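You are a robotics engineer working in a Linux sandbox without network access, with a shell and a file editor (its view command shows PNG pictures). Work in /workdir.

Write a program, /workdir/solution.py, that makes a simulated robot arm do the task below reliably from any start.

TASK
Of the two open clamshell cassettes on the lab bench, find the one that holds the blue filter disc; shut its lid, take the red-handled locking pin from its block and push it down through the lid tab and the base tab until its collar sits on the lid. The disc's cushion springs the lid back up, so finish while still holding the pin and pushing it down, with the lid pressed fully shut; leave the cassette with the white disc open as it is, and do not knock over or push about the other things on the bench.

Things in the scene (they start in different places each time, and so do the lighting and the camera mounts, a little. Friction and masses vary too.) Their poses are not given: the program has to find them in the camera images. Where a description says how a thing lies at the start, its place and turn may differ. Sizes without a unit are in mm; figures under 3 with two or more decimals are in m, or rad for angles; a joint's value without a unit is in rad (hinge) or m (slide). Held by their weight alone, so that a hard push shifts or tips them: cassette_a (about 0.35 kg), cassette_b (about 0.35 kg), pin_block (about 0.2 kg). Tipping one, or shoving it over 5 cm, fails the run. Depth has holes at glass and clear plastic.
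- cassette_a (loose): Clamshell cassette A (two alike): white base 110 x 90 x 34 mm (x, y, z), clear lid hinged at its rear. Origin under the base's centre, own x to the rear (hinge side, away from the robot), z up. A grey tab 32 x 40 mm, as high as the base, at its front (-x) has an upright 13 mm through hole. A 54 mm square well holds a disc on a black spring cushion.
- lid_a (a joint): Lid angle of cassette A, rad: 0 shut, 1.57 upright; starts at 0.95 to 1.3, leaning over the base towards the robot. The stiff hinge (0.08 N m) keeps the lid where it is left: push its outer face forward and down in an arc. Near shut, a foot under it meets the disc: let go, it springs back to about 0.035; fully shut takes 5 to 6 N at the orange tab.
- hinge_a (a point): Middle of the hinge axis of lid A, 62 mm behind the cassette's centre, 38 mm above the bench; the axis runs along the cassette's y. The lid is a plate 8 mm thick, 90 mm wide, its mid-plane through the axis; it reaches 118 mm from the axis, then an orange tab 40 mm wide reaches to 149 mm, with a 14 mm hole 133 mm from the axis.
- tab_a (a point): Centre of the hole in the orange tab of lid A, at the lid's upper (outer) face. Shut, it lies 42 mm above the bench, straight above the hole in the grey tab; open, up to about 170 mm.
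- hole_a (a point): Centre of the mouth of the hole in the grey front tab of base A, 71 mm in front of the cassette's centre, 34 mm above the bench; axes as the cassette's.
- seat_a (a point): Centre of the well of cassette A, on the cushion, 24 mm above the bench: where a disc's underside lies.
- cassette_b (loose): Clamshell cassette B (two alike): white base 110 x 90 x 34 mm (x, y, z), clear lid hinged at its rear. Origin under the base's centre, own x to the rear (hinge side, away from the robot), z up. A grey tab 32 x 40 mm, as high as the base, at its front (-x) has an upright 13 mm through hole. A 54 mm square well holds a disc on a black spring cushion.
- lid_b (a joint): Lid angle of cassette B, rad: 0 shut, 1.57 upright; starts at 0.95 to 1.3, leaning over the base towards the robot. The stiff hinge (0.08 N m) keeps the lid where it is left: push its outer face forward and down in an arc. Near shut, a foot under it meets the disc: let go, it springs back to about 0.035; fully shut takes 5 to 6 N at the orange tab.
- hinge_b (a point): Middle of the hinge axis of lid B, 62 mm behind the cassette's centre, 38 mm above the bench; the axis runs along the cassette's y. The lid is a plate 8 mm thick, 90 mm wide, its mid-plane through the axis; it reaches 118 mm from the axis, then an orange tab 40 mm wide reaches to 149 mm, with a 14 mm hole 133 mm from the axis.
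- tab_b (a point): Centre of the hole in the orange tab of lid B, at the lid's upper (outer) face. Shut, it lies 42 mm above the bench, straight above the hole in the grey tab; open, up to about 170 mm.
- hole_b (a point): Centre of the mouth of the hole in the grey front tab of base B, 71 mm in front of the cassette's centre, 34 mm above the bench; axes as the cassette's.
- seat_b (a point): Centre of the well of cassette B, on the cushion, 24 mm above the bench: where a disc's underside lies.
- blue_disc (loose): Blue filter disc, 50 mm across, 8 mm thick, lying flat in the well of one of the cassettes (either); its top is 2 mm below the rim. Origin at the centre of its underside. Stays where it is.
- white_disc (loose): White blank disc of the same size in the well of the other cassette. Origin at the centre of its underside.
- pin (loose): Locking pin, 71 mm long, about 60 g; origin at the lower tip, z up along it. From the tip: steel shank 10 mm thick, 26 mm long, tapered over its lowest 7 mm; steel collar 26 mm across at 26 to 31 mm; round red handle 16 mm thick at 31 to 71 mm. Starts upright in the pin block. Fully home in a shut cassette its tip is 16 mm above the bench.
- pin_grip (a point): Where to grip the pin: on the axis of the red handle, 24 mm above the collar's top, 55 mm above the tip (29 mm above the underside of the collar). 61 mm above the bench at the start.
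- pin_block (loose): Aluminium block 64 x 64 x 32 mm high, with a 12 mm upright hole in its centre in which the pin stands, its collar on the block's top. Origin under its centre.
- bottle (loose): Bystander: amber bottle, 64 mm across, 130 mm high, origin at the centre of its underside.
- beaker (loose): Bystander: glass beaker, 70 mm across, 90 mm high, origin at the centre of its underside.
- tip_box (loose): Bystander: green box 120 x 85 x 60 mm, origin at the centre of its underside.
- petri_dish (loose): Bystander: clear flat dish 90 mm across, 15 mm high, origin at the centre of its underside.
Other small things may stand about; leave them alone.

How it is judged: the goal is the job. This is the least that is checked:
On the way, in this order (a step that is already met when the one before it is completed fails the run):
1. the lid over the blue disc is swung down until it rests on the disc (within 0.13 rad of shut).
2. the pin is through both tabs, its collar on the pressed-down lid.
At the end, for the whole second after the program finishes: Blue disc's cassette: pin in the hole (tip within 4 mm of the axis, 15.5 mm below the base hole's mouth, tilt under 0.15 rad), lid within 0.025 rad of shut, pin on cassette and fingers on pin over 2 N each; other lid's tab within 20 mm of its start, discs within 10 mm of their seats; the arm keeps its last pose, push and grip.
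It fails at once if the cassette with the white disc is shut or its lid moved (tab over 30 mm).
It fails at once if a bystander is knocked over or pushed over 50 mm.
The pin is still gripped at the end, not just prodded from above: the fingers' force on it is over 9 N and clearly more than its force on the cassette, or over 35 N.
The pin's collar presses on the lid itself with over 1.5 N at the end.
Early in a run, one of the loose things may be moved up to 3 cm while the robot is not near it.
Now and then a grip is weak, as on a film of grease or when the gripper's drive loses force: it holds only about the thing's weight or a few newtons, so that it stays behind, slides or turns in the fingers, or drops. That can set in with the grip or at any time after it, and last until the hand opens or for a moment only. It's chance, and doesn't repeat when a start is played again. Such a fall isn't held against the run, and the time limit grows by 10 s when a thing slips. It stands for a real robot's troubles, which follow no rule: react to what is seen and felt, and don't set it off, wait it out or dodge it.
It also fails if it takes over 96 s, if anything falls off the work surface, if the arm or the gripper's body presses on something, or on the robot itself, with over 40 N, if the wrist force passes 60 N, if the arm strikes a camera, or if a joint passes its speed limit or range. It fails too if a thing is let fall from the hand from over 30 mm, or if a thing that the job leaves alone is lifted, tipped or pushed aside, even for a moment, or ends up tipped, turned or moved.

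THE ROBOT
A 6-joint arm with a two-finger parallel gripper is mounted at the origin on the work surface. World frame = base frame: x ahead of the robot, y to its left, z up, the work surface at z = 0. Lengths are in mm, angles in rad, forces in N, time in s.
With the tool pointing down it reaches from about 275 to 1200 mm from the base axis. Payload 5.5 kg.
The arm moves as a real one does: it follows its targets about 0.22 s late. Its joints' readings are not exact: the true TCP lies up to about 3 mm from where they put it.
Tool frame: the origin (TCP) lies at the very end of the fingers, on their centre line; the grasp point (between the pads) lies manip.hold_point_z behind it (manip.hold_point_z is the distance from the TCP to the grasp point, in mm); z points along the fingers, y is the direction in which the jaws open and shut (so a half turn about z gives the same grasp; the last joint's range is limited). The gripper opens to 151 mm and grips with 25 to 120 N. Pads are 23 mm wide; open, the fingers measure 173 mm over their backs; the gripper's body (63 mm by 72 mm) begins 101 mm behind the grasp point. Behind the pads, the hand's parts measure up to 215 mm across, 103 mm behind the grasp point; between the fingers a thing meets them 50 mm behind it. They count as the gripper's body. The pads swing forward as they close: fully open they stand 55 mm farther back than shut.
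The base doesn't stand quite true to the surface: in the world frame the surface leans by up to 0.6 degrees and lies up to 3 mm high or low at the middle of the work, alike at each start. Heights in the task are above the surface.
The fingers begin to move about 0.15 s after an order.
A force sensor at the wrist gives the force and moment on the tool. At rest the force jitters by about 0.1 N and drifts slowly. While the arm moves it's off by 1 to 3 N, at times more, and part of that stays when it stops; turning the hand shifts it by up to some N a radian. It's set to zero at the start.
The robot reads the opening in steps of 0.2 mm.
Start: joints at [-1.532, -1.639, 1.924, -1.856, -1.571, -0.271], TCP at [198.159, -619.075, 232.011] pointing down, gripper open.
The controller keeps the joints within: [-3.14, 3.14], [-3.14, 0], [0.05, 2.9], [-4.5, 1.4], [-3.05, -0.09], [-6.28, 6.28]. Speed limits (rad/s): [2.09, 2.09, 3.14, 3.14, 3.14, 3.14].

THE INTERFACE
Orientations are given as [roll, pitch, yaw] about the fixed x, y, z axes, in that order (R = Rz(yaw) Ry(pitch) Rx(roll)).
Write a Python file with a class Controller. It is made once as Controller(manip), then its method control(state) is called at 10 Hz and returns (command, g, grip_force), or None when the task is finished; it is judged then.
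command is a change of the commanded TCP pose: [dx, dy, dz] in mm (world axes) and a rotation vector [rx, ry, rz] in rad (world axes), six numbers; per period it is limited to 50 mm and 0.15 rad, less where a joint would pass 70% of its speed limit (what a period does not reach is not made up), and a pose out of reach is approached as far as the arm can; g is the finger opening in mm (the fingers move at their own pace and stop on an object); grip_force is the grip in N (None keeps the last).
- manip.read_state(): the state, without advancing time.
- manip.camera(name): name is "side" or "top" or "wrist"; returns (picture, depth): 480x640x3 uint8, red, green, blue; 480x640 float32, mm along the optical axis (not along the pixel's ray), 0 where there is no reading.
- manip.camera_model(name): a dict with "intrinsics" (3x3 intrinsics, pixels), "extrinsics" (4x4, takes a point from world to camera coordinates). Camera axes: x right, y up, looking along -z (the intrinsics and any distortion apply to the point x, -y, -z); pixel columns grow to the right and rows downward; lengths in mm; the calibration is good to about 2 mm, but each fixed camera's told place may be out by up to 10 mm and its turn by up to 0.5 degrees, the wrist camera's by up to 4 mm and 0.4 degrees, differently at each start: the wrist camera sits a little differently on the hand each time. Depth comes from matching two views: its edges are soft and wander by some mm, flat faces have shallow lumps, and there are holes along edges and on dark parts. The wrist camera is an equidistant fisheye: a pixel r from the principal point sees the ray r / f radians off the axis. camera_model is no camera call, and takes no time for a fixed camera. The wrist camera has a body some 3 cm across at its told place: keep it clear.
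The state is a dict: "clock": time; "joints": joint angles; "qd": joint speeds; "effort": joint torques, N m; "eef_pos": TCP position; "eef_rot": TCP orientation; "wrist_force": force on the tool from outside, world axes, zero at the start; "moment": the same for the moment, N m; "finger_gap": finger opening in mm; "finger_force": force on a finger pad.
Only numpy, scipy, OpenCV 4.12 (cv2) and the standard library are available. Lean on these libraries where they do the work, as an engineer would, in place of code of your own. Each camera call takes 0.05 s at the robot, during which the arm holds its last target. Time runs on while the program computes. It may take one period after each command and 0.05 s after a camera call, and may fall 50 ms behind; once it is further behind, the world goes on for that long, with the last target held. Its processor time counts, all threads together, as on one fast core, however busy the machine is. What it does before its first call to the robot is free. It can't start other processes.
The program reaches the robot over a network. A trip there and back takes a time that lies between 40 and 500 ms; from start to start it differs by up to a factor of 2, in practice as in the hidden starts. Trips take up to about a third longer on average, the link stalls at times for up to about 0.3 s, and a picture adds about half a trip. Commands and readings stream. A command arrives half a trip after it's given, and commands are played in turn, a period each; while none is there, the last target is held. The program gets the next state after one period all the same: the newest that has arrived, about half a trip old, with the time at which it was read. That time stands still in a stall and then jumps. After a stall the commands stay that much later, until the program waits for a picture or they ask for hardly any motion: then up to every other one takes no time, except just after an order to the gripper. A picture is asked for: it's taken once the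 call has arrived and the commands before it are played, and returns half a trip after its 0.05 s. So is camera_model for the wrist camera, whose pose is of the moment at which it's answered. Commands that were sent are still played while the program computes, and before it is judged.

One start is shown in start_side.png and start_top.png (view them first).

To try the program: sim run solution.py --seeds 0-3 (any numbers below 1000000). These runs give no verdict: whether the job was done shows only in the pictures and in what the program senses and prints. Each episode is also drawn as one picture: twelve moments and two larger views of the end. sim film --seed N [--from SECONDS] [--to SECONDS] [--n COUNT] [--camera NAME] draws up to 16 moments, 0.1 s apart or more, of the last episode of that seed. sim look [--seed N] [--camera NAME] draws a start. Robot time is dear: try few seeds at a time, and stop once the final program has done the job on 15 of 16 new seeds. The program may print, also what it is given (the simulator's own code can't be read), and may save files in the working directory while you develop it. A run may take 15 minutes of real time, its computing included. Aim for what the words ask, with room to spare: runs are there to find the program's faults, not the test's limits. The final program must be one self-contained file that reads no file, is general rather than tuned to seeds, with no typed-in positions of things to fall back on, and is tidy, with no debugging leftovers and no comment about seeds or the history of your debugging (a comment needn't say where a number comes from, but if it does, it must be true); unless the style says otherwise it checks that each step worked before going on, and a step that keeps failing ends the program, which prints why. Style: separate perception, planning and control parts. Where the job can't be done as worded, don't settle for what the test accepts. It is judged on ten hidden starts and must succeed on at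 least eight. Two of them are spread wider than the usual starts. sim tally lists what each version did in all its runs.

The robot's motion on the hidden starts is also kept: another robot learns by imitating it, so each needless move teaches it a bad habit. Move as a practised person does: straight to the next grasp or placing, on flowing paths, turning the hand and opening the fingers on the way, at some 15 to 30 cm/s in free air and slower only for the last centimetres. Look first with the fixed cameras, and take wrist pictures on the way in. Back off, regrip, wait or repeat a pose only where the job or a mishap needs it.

View /workdir/start_side.png

View /workdir/start_top.png

```bash
cd /workdir; ls -la; sim --help; sim run --help; sim film --help; sim look --help; nproc; python3 -V; python3 -c "import matplotlib"
```

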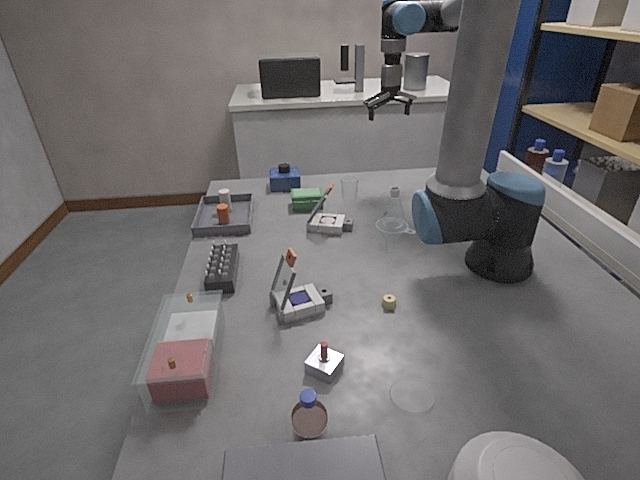

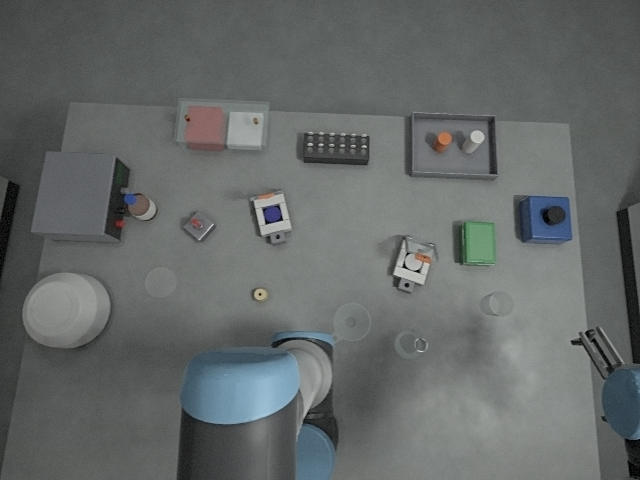

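```text
total 832
drwxr-xr-x  3 agent agent   4096 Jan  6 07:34 .
drwxr-xr-x 23 root  root    4096 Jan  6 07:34 ..
drwxr-xr-x  2 agent agent   4096 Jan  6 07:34 pics
-rw-r--r--  1 agent agent 453637 Jan  1  1970 start_side.png
-rw-r--r--  1 agent agent 383719 Jan  1  1970 start_top.png
usage: sim [-h] {run,look,film,tally} ...

positional arguments:
  {run,look,film,tally}

options:
  -h, --help            show this help message and exit
usage: sim run [-h] [--seeds SEEDS] [--film] program

positional arguments:
  program

options:
  -h, --help     show this help message and exit
  --seeds SEEDS
  --film
usage: sim film [-h] [--seed SEED] [--from START] [--to STOP] [--n N]
                [--camera CAMERA]

options:
  -h, --help       show this help message and exit
  --seed SEED
  --from START
  --to STOP
  --n N
  --camera CAMERA
usage: sim look [-h] [--seed SEED] [--camera CAMERA]

options:
  -h, --help       show this help message and exit
  --seed SEED
  --camera CAMERA
4
Python 3.13.15
Traceback (most recent call last):
  File "<string>", line 1, in <module>
    import matplotlib
ModuleNotFoundError: No module named 'matplotlib'
```

```bash
cd /workdir; sim look --seed 1; sim look --seed 2 --camera top; sim look --seed 2 --camera wrist; ls pics; sim tally; python3 -c "import cv2,scipy,numpy;print(cv2.__version__,scipy.__version__,numpy.__version__)"
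```

```text
picture: /workdir/pics/look_1.png
picture: /workdir/pics/look_2.png
picture: /workdir/pics/look_3.png
look_1.png
look_2.png
look_3.png
no runs yet
4.12.0 1.16.1 2.3.5
```

View /workdir/pics/look_1.png

View /workdir/pics/look_2.png

View /workdir/pics/look_3.png

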